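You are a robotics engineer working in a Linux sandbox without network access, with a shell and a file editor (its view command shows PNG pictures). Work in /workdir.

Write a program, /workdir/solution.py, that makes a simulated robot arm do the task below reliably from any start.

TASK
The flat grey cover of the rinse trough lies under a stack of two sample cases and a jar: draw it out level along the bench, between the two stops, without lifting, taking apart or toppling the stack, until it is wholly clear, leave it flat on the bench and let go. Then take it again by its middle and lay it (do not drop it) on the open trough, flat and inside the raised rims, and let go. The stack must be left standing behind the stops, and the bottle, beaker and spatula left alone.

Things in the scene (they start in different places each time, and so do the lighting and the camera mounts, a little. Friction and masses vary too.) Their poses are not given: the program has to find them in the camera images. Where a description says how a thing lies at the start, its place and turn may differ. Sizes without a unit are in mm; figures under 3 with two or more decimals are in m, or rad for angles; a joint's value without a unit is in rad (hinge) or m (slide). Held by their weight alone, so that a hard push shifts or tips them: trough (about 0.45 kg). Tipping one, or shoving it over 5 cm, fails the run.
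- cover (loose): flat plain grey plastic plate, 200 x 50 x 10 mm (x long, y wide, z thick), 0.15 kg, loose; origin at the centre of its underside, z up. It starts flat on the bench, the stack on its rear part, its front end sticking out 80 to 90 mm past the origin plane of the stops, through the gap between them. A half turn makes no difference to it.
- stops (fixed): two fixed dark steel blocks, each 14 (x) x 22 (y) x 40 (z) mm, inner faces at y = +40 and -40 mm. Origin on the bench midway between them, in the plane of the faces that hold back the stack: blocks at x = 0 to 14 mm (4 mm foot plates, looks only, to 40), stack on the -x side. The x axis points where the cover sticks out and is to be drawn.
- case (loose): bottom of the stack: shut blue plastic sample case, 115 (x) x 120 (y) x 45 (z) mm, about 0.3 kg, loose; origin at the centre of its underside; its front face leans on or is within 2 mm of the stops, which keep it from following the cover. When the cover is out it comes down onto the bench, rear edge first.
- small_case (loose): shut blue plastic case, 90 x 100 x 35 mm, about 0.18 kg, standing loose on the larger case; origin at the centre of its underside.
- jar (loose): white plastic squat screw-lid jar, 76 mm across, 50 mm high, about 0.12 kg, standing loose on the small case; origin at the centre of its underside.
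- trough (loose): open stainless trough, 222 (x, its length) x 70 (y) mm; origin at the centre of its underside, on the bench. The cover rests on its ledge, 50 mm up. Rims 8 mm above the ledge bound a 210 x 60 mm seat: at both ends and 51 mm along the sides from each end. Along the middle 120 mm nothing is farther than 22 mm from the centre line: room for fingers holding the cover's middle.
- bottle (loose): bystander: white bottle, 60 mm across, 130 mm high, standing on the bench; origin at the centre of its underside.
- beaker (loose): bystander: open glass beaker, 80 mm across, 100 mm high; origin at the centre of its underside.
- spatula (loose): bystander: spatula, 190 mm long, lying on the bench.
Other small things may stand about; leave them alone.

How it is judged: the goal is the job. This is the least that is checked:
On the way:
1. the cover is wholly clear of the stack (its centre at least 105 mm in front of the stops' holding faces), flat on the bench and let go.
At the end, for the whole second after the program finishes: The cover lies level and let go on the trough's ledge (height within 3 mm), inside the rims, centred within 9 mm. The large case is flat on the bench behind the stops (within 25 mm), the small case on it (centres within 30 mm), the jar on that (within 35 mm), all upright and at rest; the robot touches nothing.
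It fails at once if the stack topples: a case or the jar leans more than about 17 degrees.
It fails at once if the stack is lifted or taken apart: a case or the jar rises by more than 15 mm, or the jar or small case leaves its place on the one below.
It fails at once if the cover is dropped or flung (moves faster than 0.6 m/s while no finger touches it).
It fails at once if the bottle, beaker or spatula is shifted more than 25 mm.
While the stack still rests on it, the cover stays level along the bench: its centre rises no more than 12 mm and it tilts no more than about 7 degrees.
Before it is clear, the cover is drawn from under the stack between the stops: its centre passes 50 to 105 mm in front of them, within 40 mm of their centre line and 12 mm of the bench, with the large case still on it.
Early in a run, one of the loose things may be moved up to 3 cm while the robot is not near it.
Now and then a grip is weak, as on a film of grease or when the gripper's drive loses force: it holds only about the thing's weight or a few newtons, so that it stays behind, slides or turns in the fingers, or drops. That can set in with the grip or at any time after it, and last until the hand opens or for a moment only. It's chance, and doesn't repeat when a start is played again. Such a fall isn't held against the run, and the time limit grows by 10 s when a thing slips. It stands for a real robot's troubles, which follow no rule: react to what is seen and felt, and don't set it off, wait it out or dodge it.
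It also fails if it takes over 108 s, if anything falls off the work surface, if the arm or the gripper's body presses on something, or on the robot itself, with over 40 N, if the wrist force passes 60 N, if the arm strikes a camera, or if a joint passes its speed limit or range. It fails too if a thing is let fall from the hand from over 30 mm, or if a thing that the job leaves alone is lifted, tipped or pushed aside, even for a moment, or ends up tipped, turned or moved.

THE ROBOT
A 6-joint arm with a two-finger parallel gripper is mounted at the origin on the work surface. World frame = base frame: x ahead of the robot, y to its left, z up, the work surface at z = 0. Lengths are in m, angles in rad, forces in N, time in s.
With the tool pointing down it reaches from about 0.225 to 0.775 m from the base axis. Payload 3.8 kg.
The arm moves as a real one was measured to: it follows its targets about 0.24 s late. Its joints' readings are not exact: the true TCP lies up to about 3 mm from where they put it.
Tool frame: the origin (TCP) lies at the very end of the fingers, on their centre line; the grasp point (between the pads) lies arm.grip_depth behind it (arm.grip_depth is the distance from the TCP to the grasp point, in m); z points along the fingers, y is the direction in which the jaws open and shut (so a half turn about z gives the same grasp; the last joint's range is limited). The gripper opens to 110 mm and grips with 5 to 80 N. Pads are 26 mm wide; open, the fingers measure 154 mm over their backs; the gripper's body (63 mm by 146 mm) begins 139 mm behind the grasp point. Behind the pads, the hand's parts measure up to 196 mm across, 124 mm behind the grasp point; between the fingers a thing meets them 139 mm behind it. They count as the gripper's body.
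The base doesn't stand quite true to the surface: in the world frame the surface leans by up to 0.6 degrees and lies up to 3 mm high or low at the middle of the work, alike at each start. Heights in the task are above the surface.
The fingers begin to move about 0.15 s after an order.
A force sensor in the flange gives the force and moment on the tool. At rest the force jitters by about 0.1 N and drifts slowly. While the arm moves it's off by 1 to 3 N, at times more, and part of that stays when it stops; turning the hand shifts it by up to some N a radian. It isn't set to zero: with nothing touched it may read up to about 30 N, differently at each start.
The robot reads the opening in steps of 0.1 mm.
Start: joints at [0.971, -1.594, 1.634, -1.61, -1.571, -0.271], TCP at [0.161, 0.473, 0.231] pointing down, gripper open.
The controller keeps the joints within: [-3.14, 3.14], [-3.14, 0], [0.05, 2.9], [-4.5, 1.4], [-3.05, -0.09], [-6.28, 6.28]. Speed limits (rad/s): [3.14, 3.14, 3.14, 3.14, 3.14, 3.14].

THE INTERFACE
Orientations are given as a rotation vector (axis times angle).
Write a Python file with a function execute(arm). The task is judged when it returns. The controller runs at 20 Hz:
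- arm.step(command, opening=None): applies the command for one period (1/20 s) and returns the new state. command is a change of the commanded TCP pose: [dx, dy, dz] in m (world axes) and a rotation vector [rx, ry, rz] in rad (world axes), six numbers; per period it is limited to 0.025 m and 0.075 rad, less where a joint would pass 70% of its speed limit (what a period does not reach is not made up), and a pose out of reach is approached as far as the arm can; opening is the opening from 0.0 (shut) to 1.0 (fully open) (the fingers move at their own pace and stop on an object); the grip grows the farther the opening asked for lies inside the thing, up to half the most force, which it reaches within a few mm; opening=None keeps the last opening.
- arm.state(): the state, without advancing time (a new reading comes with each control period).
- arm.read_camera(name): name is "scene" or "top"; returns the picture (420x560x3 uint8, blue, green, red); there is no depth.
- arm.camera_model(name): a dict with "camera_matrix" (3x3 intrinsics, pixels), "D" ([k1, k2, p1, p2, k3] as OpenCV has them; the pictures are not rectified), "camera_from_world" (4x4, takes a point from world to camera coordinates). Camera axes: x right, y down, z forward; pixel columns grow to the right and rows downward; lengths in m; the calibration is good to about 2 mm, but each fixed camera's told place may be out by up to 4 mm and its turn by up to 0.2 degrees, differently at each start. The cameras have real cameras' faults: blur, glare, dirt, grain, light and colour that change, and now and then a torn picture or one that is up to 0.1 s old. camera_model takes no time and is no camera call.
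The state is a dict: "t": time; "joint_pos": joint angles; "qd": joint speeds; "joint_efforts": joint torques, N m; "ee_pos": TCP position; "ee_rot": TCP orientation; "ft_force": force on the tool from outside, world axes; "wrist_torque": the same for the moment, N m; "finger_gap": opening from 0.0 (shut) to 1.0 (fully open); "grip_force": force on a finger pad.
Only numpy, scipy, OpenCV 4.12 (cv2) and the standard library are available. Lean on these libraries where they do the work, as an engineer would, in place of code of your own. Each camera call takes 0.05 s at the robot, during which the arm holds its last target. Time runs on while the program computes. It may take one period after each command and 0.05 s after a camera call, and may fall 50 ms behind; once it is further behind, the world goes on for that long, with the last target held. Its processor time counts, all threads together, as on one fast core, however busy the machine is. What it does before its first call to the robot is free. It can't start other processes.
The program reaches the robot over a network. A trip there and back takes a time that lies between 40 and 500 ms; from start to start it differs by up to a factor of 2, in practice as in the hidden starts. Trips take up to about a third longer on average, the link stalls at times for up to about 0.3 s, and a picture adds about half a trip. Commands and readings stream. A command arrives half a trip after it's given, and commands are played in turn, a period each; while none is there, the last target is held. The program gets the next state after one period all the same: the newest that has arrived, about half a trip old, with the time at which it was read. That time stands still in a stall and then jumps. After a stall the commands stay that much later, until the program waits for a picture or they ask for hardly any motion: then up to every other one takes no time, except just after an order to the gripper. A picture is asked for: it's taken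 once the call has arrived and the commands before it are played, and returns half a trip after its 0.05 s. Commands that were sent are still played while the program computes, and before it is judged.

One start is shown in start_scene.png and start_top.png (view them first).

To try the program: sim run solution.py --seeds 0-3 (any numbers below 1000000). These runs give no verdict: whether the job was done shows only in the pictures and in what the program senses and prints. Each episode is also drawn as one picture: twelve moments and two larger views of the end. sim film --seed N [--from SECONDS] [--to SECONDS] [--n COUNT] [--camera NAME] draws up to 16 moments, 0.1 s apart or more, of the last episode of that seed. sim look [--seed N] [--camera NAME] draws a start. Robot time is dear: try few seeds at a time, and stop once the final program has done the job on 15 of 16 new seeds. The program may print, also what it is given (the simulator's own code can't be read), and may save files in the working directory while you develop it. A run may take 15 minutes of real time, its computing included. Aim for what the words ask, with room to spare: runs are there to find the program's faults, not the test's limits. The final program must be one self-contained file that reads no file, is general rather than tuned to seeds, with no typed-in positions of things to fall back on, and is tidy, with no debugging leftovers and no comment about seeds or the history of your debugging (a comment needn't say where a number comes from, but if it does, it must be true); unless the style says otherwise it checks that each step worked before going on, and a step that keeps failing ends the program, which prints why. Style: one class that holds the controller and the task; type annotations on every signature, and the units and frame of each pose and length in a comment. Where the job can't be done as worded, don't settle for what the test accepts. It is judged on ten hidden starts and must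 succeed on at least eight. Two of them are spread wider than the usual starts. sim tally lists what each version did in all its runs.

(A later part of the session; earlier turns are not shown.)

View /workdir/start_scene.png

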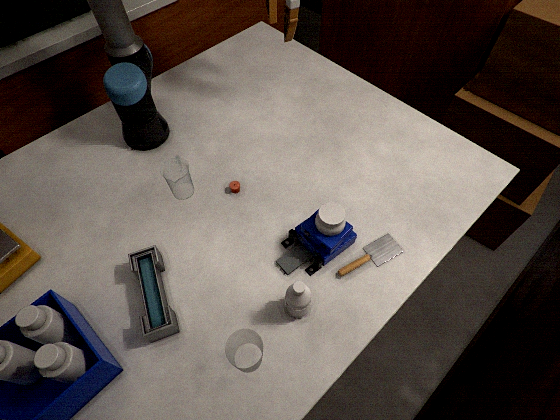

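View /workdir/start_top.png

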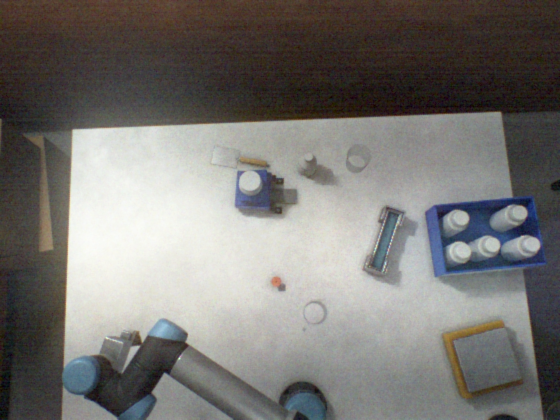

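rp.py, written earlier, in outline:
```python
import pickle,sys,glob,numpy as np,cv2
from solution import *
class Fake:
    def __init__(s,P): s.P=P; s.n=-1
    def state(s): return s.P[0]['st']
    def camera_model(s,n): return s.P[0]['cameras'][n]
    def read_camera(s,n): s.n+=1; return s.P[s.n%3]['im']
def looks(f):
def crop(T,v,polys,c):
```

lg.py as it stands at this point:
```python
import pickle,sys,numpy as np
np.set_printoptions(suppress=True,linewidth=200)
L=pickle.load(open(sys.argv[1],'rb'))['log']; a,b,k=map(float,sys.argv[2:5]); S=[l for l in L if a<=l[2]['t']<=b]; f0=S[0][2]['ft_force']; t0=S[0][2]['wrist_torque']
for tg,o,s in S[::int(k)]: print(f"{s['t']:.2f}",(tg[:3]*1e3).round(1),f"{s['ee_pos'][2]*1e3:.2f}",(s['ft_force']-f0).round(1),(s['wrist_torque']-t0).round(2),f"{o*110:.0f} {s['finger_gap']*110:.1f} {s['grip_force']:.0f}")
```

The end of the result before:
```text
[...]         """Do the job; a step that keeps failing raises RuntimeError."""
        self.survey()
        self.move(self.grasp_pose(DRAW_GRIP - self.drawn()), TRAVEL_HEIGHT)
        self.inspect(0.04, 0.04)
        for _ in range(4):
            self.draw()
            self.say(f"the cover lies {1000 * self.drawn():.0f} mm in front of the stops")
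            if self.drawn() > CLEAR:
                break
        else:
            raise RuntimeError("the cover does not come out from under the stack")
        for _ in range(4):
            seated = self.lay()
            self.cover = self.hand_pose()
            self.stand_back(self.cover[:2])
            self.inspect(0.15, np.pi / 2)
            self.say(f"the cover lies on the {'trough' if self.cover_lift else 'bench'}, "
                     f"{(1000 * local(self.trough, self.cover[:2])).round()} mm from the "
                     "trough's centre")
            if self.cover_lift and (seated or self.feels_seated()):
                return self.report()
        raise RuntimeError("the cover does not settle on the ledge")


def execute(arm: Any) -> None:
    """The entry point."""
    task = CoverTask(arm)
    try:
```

```bash
cd /workdir; rm logs/*; cat solution.py tail.py > dev.py; sim run dev.py --seeds 121,148,112,124 | grep -v drawn; cat > ba.py <<'E'
import pickle,sys,cv2,numpy as np
R=[]
for f in sys.argv[1:]:
    P=[p for p in pickle.load(open(f,'rb'))['pics'] if p['n']=='scene']
    a,b=[np.median([p['im'] for p in Q],0)[120:390,70:430] for Q in(P[:3],P[-3:])]
    a,b=[np.clip(x*170/np.median(x),0,255).astype(np.uint8) for x in(a,b)]
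    g=[cv2.cvtColor(x,cv2.COLOR_BGR2GRAY) for x in(a,b)]
    R.append(np.hstack([cv2.resize(x,None,fx=2.6,fy=2.6,interpolation=cv2.INTER_CUBIC) for x in(b,np.dstack([g[1],g[1],g[0]]))]))
cv2.imwrite('z.png',np.vstack(R[:2])); cv2.imwrite('z1.png',np.vstack(R[2:]))
E
python3 ba.py logs/*
```

View /workdir/z.png

View /workdir/z1.png

```text
seed 121: ran (46.92 s, 1.95 s of it while the program computed)
  peaks (forces smoothed over 0.04 s; joint_speed as a share of its limit): {'wrist_N': 15.75, 'joint_speed': 0.28}
  printed:
      2.5 s  stops at [0.636 0.084 4.763], trough at [ 0.545 -0.315  0.048]
      8.2 s  drawing to 113 mm, swung by -16 deg; room 3 mm to bystanders and 100 mm to the trough
     22.5 s  the cover lies 118 mm in front of the stops
     33.4 s  the cover's centre is seen [-4.5  2. ] mm from the hand's
     40.0 s  the cover is borne +0.6 mm from the ledge's height
     43.9 s  the cover lies on the trough, [0. 2.] mm from the trough's centre
     45.4 s  done: the cover is on the ledge, and the stack's jar is at [-46.  -1.] mm from the stops
    /workdir/logs/1799224681.57.pkl bench 0.0030575014217434473
seed 148: ran (48.03 s, 2.84 s of it while the program computed)
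  peaks (forces smoothed over 0.04 s; joint_speed as a share of its limit): {'wrist_N': 14.77, 'joint_speed': 0.28}
  printed:
      2.5 s  stops at [0.662 0.14  4.808], trough at [ 0.558 -0.351 -0.013]
      8.6 s  drawing to 120 mm, swung by -16 deg; room 11 mm to bystanders and 100 mm to the trough
     23.7 s  the cover lies 120 mm in front of the stops
     34.7 s  the cover's centre is seen [-3.2  4. ] mm from the hand's
     40.9 s  the cover is borne +1.5 mm from the ledge's height
     44.9 s  the cover lies on the trough, [ 0. -2.] mm from the trough's centre
     46.5 s  done: the cover is on the ledge, and the stack's jar is at [-50. -10.] mm from the stops
    /workdir/logs/1799224682.48.pkl bench 0.002782446019703669
seed 112: ran (47.63 s, 2.43 s of it while the program computed)
  peaks (forces smoothed over 0.04 s; joint_speed as a share of its limit): {'wrist_N': 23.97, 'joint_speed': 0.25}
  printed:
      2.4 s  stops at [0.458 0.287 4.435], trough at [ 0.425 -0.197  0.23 ]
      7.2 s  drawing to 136 mm, swung by 24 deg; room 17 mm to bystanders and 100 mm to the trough
     23.4 s  the cover lies 135 mm in front of the stops
     33.9 s  the cover's centre is seen [-0.9  1.4] mm from the hand's
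     40.6 s  the cover is borne -0.2 mm from the ledge's height
     44.6 s  the cover lies on the trough, [-0.  1.] mm from the trough's centre
     46.2 s  done: the cover is on the ledge, and the stack's jar is at [-55.  45.] mm from the stops
    /workdir/logs/1799224681.01.pkl bench 0.0022944673473634697
seed 124: ran (82.83 s, 3.57 s of it while the program computed)
  peaks (forces smoothed over 0.04 s; joint_speed as a share of its limit): {'wrist_N': 17.32, 'joint_speed': 0.28}
  printed:
      2.7 s  stops at [0.666 0.161 4.855], trough at [ 0.499 -0.349  2.939]
      8.7 s  drawing to 120 mm, swung by -26 deg; room -6 mm to bystanders and 100 mm to the trough
     24.2 s  the cover lies 118 mm in front of the stops
     36.9 s  the cover's centre is seen [ 2.2 -2.3] mm from the hand's
     43.3 s  the cover is borne +4.4 mm from the ledge's height
     45.9 s  setting the cover down to take it afresh
     56.6 s  the cover lies on the bench, [ -38. -134.] mm from the trough's centre
     60.8 s  the fingers did not come down on the bench
     64.7 s  the cover lies on the bench, [ -38. -134.] mm from the trough's centre
     69.0 s  the fingers did not come down on the bench
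     72.8 s  the cover lies on the bench, [ -39. -134.] mm from the trough's centre
     77.1 s  the fingers did not come down on the bench
     80.9 s  the cover lies on the bench, [ -38. -134.] mm from the trough's centre
     80.9 s  giving up: the cover does not settle on the ledge
    /workdir/logs/1799224703.43.pkl bench -0.00040968238178197124
4 run
```

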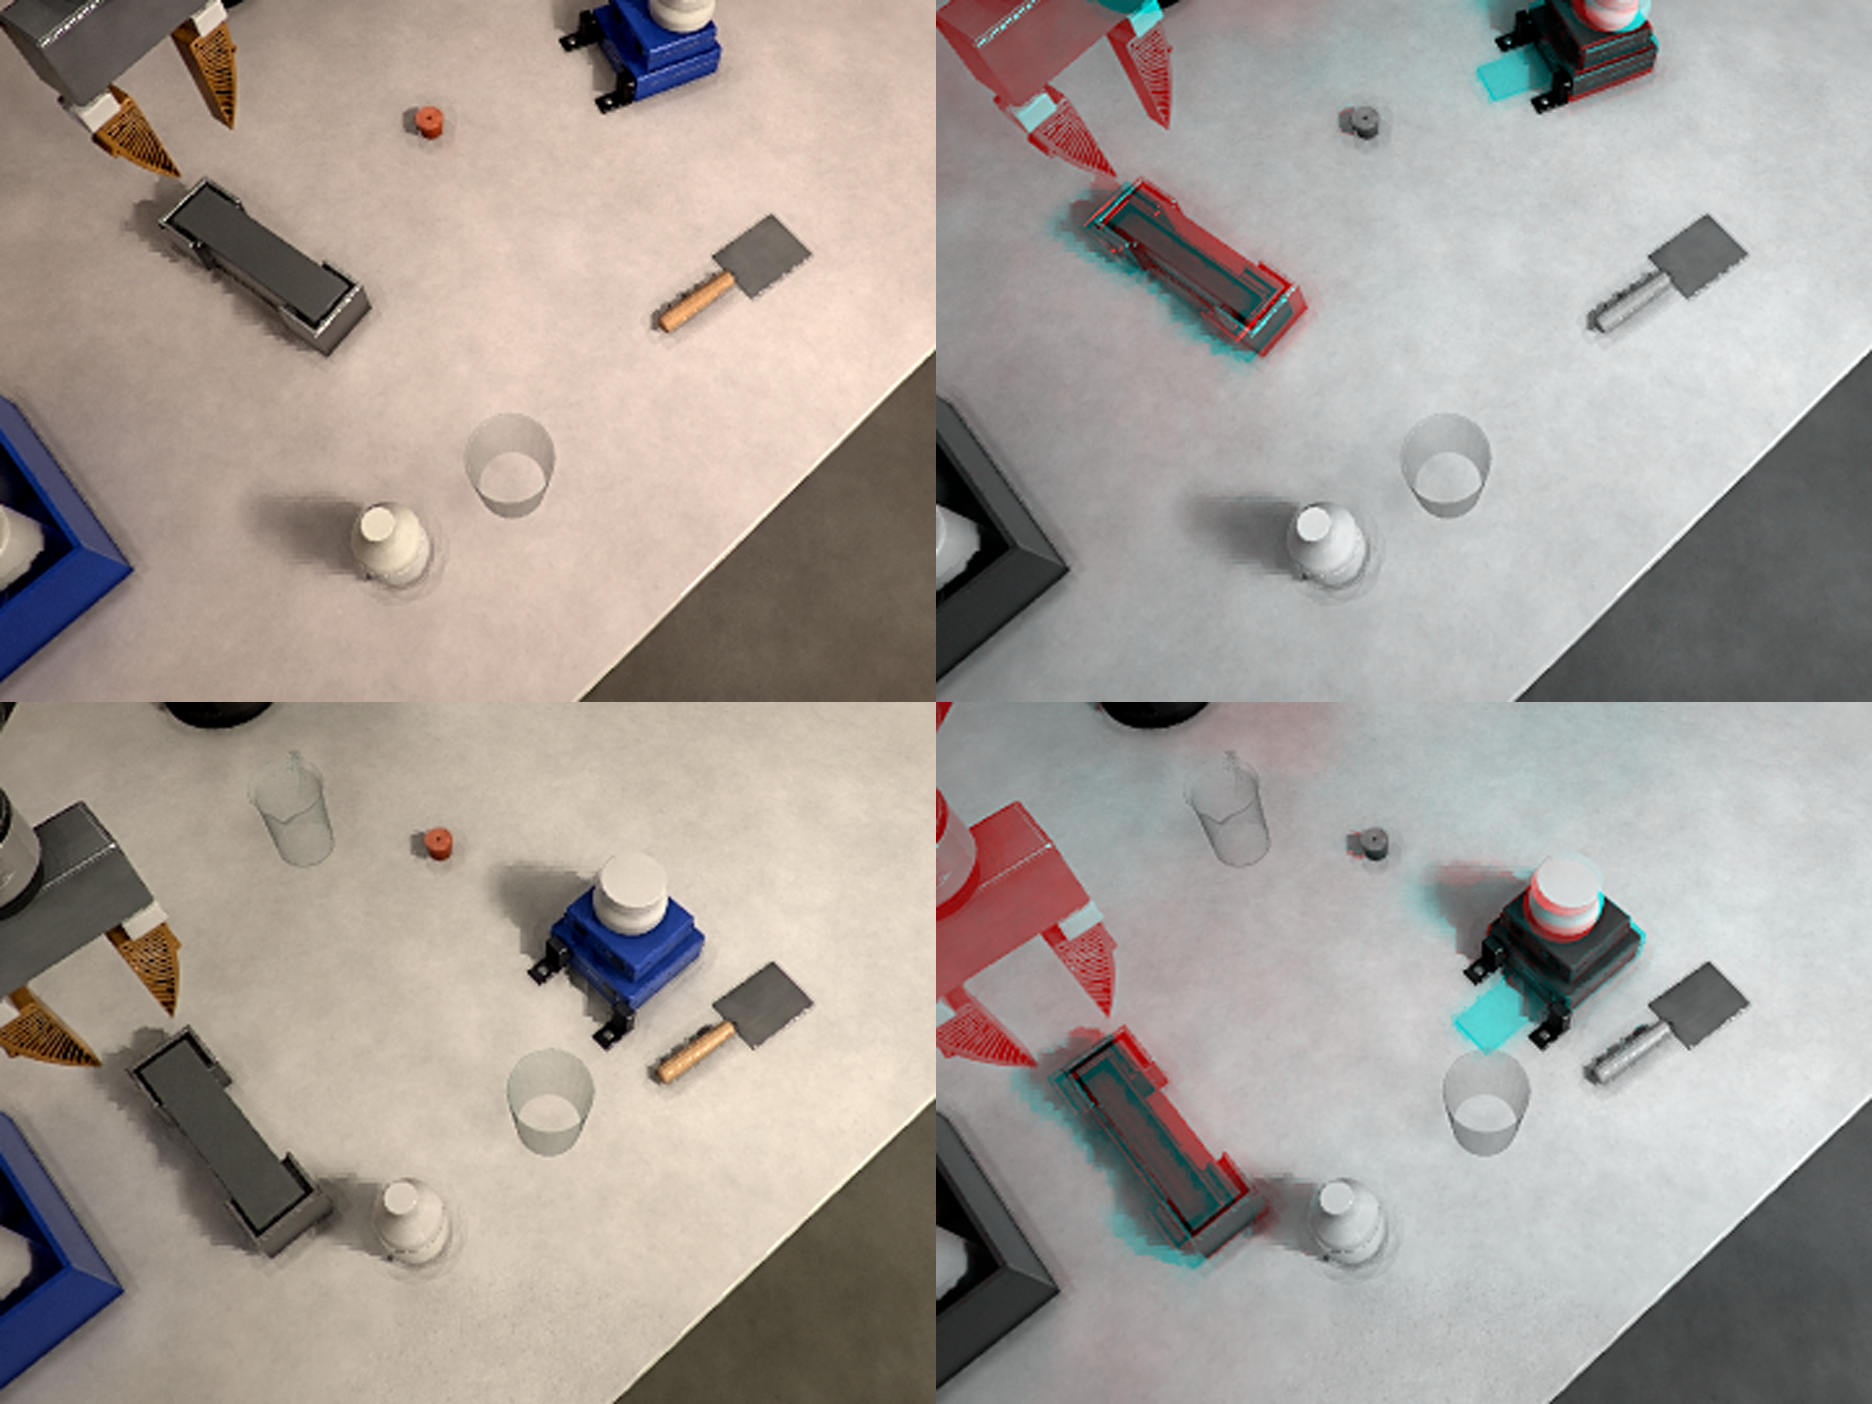

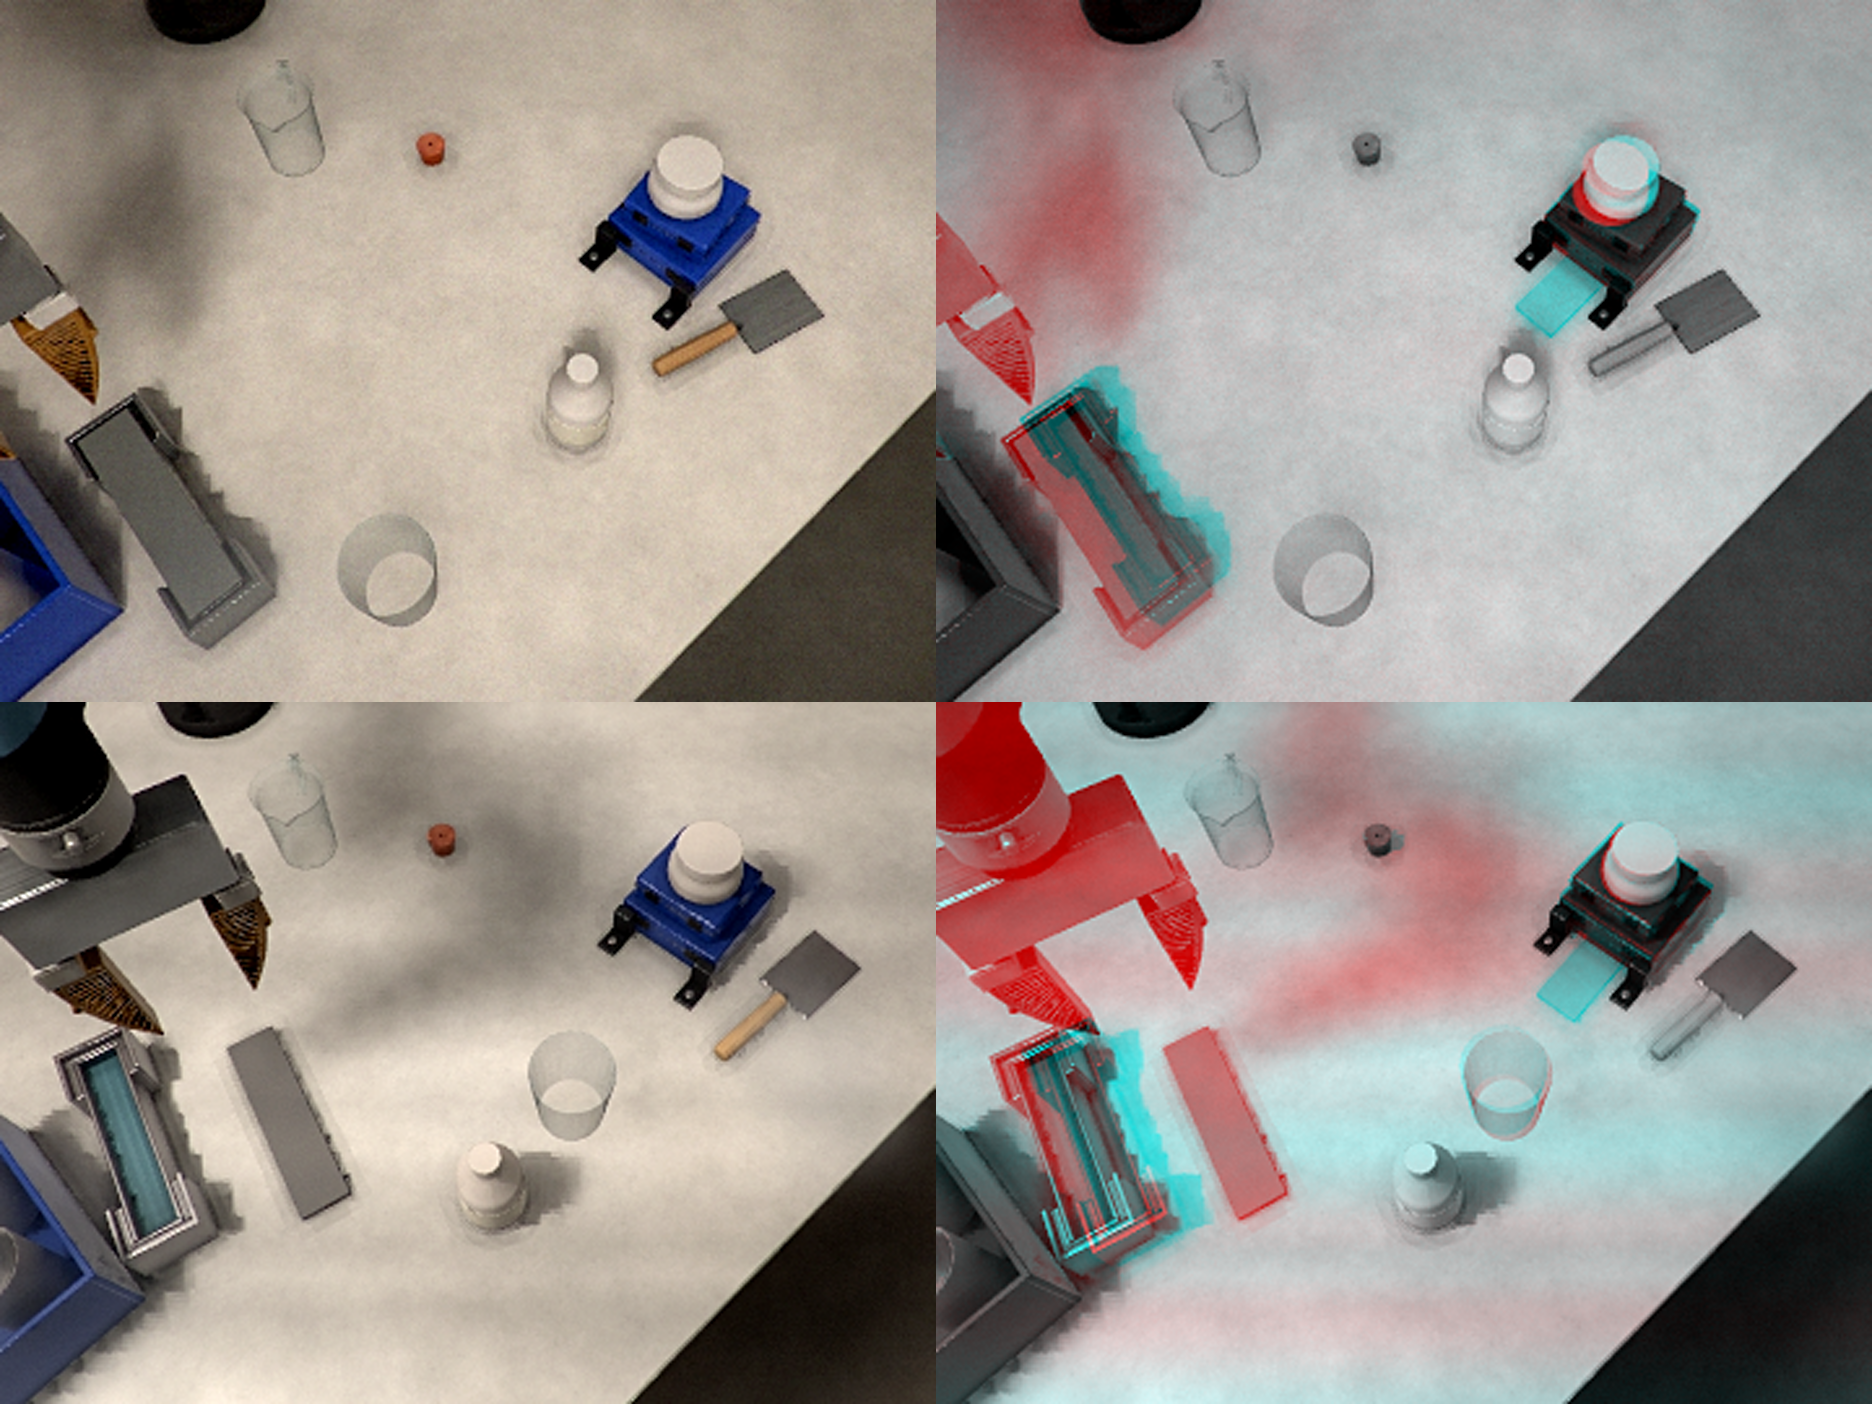

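```bash
cd /workdir; cat > rp4.py <<'E'
from rp import *
for f in sys.argv[1:]:
    print(f)
    for T,v in looks(f):
        p=T.locate_trough(v,'scene',.7); j=T.match_round(v,JAR_RINGS,place(T.stops,[-.058,0]),.05)
        print(' ',round(T.state['t'],1),None if p is None else (p*[1e3,1e3,57.3]).round(1),(local(T.stops,j[0])*1e3).round(),round(j[1],2))
    L=pickle.load(open(f,'rb'))['log']
    for a,b in zip(L,L[1:]):
        if b[1]*.11<.046<a[1]*.11: print('  grip at',round(b[2]['t'],1),(b[0][:3]*1e3).round(2))
E
python3 rp4.py logs/*; python3 lg.py logs/1799224703.43.pkl 11.5 14.5 2;  python3 lg.py logs/1799224703.43.pkl 26 31 2
```

```text
logs/1799224681.01.pkl
  6.3 [ 425.2 -197.6   13.1] [-44.  38.] 0.41
  22.6 [ 430.  -182.8   13.3] [-58.  44.] 0.51
  33.1 [ 431.6 -182.6   13.6] [-55.  45.] 0.53
  43.8 None [-55.  45.] 0.53
  45.3 None [-55.  45.] 0.53
  grip at 13.1 [440.26 232.68   0.45]
  grip at 28.2 [475.3  142.     1.25]
logs/1799224681.57.pkl
  7.3 [ 545.8 -299.6    2.9] [-40.  50.] 0.26
  21.7 [ 547.3 -299.7    2.6] [-46.  -1.] 0.45
  32.5 [ 546.6 -300.3    3.2] [-46.  -1.] 0.46
  43.1 None [-46.  -1.] 0.47
  44.6 None [-46.  -1.] 0.47
  grip at 13.2 [638.98  26.84   3.17]
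  grip at 27.6 [603.01 -35.91   3.41]
logs/1799224682.48.pkl
  7.6 [ 565.4 -373.1   -0.7] [-35.  49.] 0.21
  22.9 [ 566.5 -373.1   -0.6] [-50. -10.] 0.59
  33.9 [ 566.7 -373.    -0.7] [-50. -10.] 0.59
  44.1 None [-50. -10.] 0.58
  45.7 None [-50. -10.] 0.59
  grip at 14.1 [669.11  83.56   3.15]
  grip at 29.0 [634.17  16.66   3.27]
logs/1799224703.43.pkl
  7.8 [ 484.4 -375.   168.6] [-16.  -0.] 0.22
  23.3 [ 485.5 -375.   168.6] [-33.   5.] 0.61
  35.9 [ 484.5 -375.7  168.3] [-33.   5.] 0.57
  55.6 [ 483.7 -375.5  168.4] [-33.   5.] 0.58
  63.8 [ 484.5 -375.5  168.3] [-33.   5.] 0.56
  71.9 [ 483.9 -375.2  168.5] [-33.   5.] 0.59
  80.0 [ 484.7 -375.1  168.6] [-33.   5.] 0.57
  grip at 14.2 [676.92 104.75   3.08]
  grip at 29.7 [638.33  37.51   2.47]
11.51 [676.9 104.8   8. ] 8.08 [0. 0. 0.] [0. 0. 0.] 80 80.0 0
11.61 [676.9 104.8   7.7] 8.03 [-0.3  0.1  0.2] [-0.   -0.01  0.  ] 80 80.0 0
11.69 [676.9 104.8   7.1] 8.02 [ 0.  -0.2  0.1] [ 0.01 -0.   -0.  ] 80 80.0 0
11.81 [676.9 104.8   6.5] 8.00 [-0.   0.1  0.5] [-0.01 -0.    0.01] 80 80.0 0
11.91 [676.9 104.8   6. ] 7.98 [ 0.  -0.3  0.2] [-0.01  0.   -0.01] 80 80.0 0
12.00 [676.9 104.8   6. ] 7.80 [-0.1  0.1  0.4] [-0.    0.   -0.01] 80 80.0 0
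12.11 [676.9 104.8   5.8] 7.36 [-0.1  0.3  0.6] [-0.  0. -0.] 80 80.0 0
12.21 [676.9 104.8   5.4] 6.86 [ 0.1 -0.   0.6] [-0.01  0.01 -0.  ] 80 80.0 0
12.31 [676.9 104.8   4.9] 6.42 [-0.   0.1  0.7] [-0.01  0.01  0.  ] 80 80.0 0
12.41 [676.9 104.8   4.4] 6.16 [0.1 0.  0.6] [-0.01  0.01  0.01] 80 80.0 0
12.51 [676.9 104.8   4.2] 5.91 [0.1 0.1 0.8] [-0.01  0.02  0.01] 80 80.0 0
12.61 [676.9 104.8   3.9] 5.57 [0.3 0.1 0.4] [-0.    0.   -0.01] 80 80.0 0
12.71 [676.9 104.8   3.6] 5.15 [0.6 0.  0.4] [-0.02  0.01 -0.  ] 80 80.0 0
12.81 [676.9 104.8   3.2] 4.75 [0.7 0.4 0.3] [-0.01  0.01  0.  ] 80 80.0 0
12.91 [676.9 104.8   2.7] 4.41 [ 0.4 -0.1  0.3] [-0.  0.  0.] 80 80.0 0
13.00 [676.9 104.8   2.4] 4.13 [0.  0.4 0.5] [-0.01 -0.01 -0.01] 80 80.0 0
13.11 [676.9 104.8   2.1] 3.79 [-0.2  0.1  0.6] [-0.01 -0.   -0.  ] 80 80.0 0
13.21 [676.9 104.8   1.8] 3.43 [0.3 0.3 0.1] [-0.02  0.   -0.01] 80 80.0 0
13.30 [676.9 104.8   1.4] 3.07 [ 0.3 -0.2  1. ] [-0.01  0.01 -0.01] 80 80.0 0
13.41 [676.9 104.8   1.1] 2.67 [-0.3  0.   0.3] [-0.01  0.01 -0.01] 80 80.0 0
13.51 [676.9 104.8   0.7] 2.38 [-0.3 -0.   0.8] [0.   0.03 0.  ] 80 80.0 0
13.61 [676.9 104.8   0.4] 2.15 [-0.7  0.3  2.6] [0.   0.13 0.  ] 80 80.0 1
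13.70 [676.9 104.8   0.2] 1.97 [-1.5  0.3  4.2] [0.01 0.32 0.01] 80 80.0 2
13.81 [676.9 104.8  -0. ] 1.76 [-2.3  0.1  6.7] [-0.02  0.67  0.  ] 80 80.0 3
13.91 [676.9 104.8   2.1] 1.60 [-3.3  0.   9.6] [-0.02  1.01  0.01] 80 80.0 4
14.01 [676.9 104.8   2.1] 1.47 [-4.6 -0.1 11.4] [-0.03  1.32  0.  ] 80 80.0 5
14.11 [676.9 104.8   2.6] 1.37 [-5.  -0.6 13.3] [-0.04  1.58 -0.  ] 80 80.0 6
14.20 [676.9 104.8   3.1] 1.60 [-4.1 -0.1  9.2] [-0.02  1.19  0.01] 45 80.0 4
14.31 [676.9 104.8   3.1] 1.92 [-2.  -0.5  4.8] [-0.01  0.56  0.  ] 45 80.0 2
14.41 [676.9 104.8   3.1] 2.10 [-1.1 -0.3  2.4] [0.   0.24 0.01] 45 80.0 1
14.49 [676.9 104.8   3.1] 2.37 [-0.  -0.1  0.9] [ 0.    0.11 -0.  ] 45 80.0 0
26.05 [638.3  37.5  53.4] 138.97 [0. 0. 0.] [0. 0. 0.] 64 63.9 0
26.14 [638.3  37.5  36.6] 123.70 [ 0.6 -0.8 -0.2] [-0.  0. -0.] 64 63.9 0
26.25 [638.3  37.5  22.6] 103.90 [-0.2 -0.8  0.3] [ 0.   -0.01 -0.  ] 64 63.9 0
26.35 [638.3  37.5  12.4] 85.09 [-0.6 -0.6 -0.3] [-0.   -0.02 -0.  ] 64 63.9 0
26.45 [638.3  37.5   6.8] 66.54 [ 0.2 -0.  -1.4] [-0.01 -0.02 -0.01] 64 63.9 0
26.55 [638.3  37.5   6.1] 49.21 [ 0.1 -0.3 -1. ] [ 0.   -0.01  0.01] 64 63.9 0
26.64 [638.3  37.5   6.1] 35.22 [-0.1 -0.9 -0.9] [-0.   -0.01  0.  ] 64 63.9 0
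26.75 [638.3  37.5   6.1] 22.08 [ 0.  -0.8 -0.8] [ 0.01 -0.02  0.  ] 64 63.9 0
26.85 [638.3  37.5   6.1] 13.92 [-0.  -0.9 -1. ] [ 0.01 -0.   -0.01] 64 63.9 0
26.94 [638.3  37.5   6.1] 9.91 [-0.7 -0.8 -0.4] [-0.  0. -0.] 64 63.9 0
27.03 [638.3  37.5   6.1] 7.88 [ 0.1 -1.  -0.5] [-0.   -0.02 -0.  ] 64 63.9 0
27.15 [638.3  37.5   6.1] 6.76 [ 0.  -0.5 -0.6] [ 0.01 -0.01  0.  ] 64 63.9 0
27.25 [638.3  37.5   6.1] 6.38 [-0.1 -0.8 -0.7] [ 0.01 -0.01 -0.01] 64 63.9 0
27.34 [638.3  37.5   6.1] 6.22 [ 0.1 -0.8 -0.2] [-0.   -0.01  0.  ] 64 63.9 0
27.45 [638.3  37.5   6.1] 6.14 [ 0.  -0.7 -0.2] [-0.01 -0.   -0.01] 64 63.9 0
27.54 [638.3  37.5   5.5] 6.11 [-0.3 -0.5  0. ] [ 0.01  0.01 -0.  ] 64 63.9 0
27.65 [638.3  37.5   4.9] 6.09 [-0.1 -0.7 -0.2] [0.   0.01 0.  ] 64 63.9 0
27.75 [638.3  37.5   4.3] 6.09 [ 0.3 -0.8 -0. ] [ 0.01 -0.01  0.  ] 64 63.9 0
27.85 [638.3  37.5   4.1] 5.99 [ 0.2 -0.5 -0.6] [ 0.01  0.   -0.  ] 64 63.9 0
27.94 [638.3  37.5   4. ] 5.70 [ 0.  -0.7 -0.2] [ 0.01 -0.01 -0.02] 64 63.9 0
28.05 [638.3  37.5   3.7] 5.20 [ 0.1 -0.8 -0.6] [ 0.01 -0.01  0.01] 64 63.9 0
28.14 [638.3  37.5   3.2] 4.73 [ 0.2 -0.5 -0.3] [0.01 0.   0.01] 64 63.9 0
28.25 [638.3  37.5   2.7] 4.36 [ 0.3 -0.9 -0.4] [ 0.   -0.    0.01] 64 63.9 0
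28.34 [638.3  37.5   2.4] 4.14 [ 0.2 -0.8  0.2] [ 0.02 -0.    0.  ] 64 63.9 0
28.45 [638.3  37.5   2.1] 3.83 [-0.1 -0.9 -0.2] [ 0.01 -0.01  0.  ] 64 63.9 0
28.55 [638.3  37.5   1.8] 3.45 [ 0.3 -0.9 -0.5] [ 0.   -0.01  0.  ] 64 63.9 0
28.64 [638.3  37.5   1.5] 3.06 [ 0.1 -0.9 -0.1] [ 0.   -0.01  0.01] 64 63.9 0
28.74 [638.3  37.5   1.1] 2.69 [-0.  -0.6 -0.7] [-0.    0.01 -0.01] 64 63.9 0
28.84 [638.3  37.5   0.7] 2.41 [ 0.2 -0.1  0.1] [-0.01  0.01 -0.  ] 64 63.9 0
28.95 [638.3  37.5   0.4] 2.13 [-0.3 -0.5  0.9] [-0.    0.02 -0.01] 64 63.9 1
29.05 [638.3  37.5   0.1] 1.87 [-0.6 -0.3  2. ] [ 0.    0.12 -0.01] 64 63.9 1
29.15 [638.3  37.5  -0.1] 1.61 [-0.6 -0.6  3.3] [ 0.02  0.21 -0.01] 64 63.9 2
29.25 [638.3  37.5  -0.4] 1.35 [-0.9 -0.3  4.3] [ 0.03  0.34 -0.01] 64 63.9 3
29.35 [638.3  37.5  -0.6] 1.14 [-1.6 -0.5  5.9] [ 0.06  0.45 -0.  ] 64 63.9 3
29.45 [638.3  37.5   1.5] 0.94 [-1.4 -0.2  7.5] [0.07 0.59 0.  ] 64 63.9 4
29.55 [638.3  37.5   1.5] 0.75 [-2.1 -0.4  8.6] [ 0.07  0.69 -0.  ] 64 63.9 4
29.65 [638.3  37.5   2. ] 0.58 [-2.4 -0.3  9.6] [0.09 0.8  0.  ] 64 63.9 5
29.75 [638.3  37.5   2.5] 0.87 [-1.9 -0.4  7.5] [0.07 0.68 0.  ] 45 63.9 4
29.85 [638.3  37.5   2.5] 1.31 [-1.8 -0.2  4.8] [ 0.04  0.46 -0.02] 45 63.9 3
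29.95 [638.3  37.5   2.5] 1.57 [-1.  -1.   3.4] [0.05 0.31 0.01] 45 63.9 2
30.05 [638.3  37.5   2.5] 1.94 [-0.6 -0.9  1.8] [0.03 0.16 0.01] 45 63.9 1
30.11 [638.3  37.5   2.5] 2.13 [ 0.6 -0.9  0.5] [-0.13 -0.4   0.  ] 45 62.4 1
30.25 [638.3  37.5   2.5] 2.39 [ 0.7 -1.2 -0.4] [-0.05 -0.28  0.01] 45 46.4 28
30.35 [638.3  37.5   2.5] 2.40 [ 0.6 -0.6 -0.8] [-0.05 -0.21  0.  ] 45 45.9 33
30.45 [638.3  37.5   2.5] 2.42 [ 0.6 -1.1 -1.4] [-0.06 -0.21  0.  ] 45 45.7 34
30.55 [638.3  37.5   2.8] 2.42 [ 0.4 -0.8 -1.3] [-0.04 -0.19  0.  ] 45 45.7 34
30.64 [638.3  37.5   4.9] 2.42 [ 0.5 -0.8 -1.6] [-0.04 -0.2   0.  ] 45 45.7 34
30.75 [638.3  37.5   9.1] 2.42 [ 0.5 -0.9 -1.1] [-0.04 -0.2   0.  ] 45 45.7 34
30.85 [638.3  37.5  15. ] 2.43 [ 0.4 -1.2 -1.4] [-0.04 -0.18 -0.  ] 45 45.7 34
30.94 [638.3  37.5  22.4] 2.63 [ 0.2 -0.7 -2. ] [ 0.   -0.04  0.01] 45 45.7 34
30.99 [638.3  37.5  31.1] 3.02 [ 0.1 -1.  -2.5] [ 0.   -0.01 -0.  ] 45 45.7 34
30.99 [638.3  37.5  40.8] 3.02 [ 0.1 -1.  -2.5] [ 0.   -0.01 -0.  ] 45 45.7 34
```

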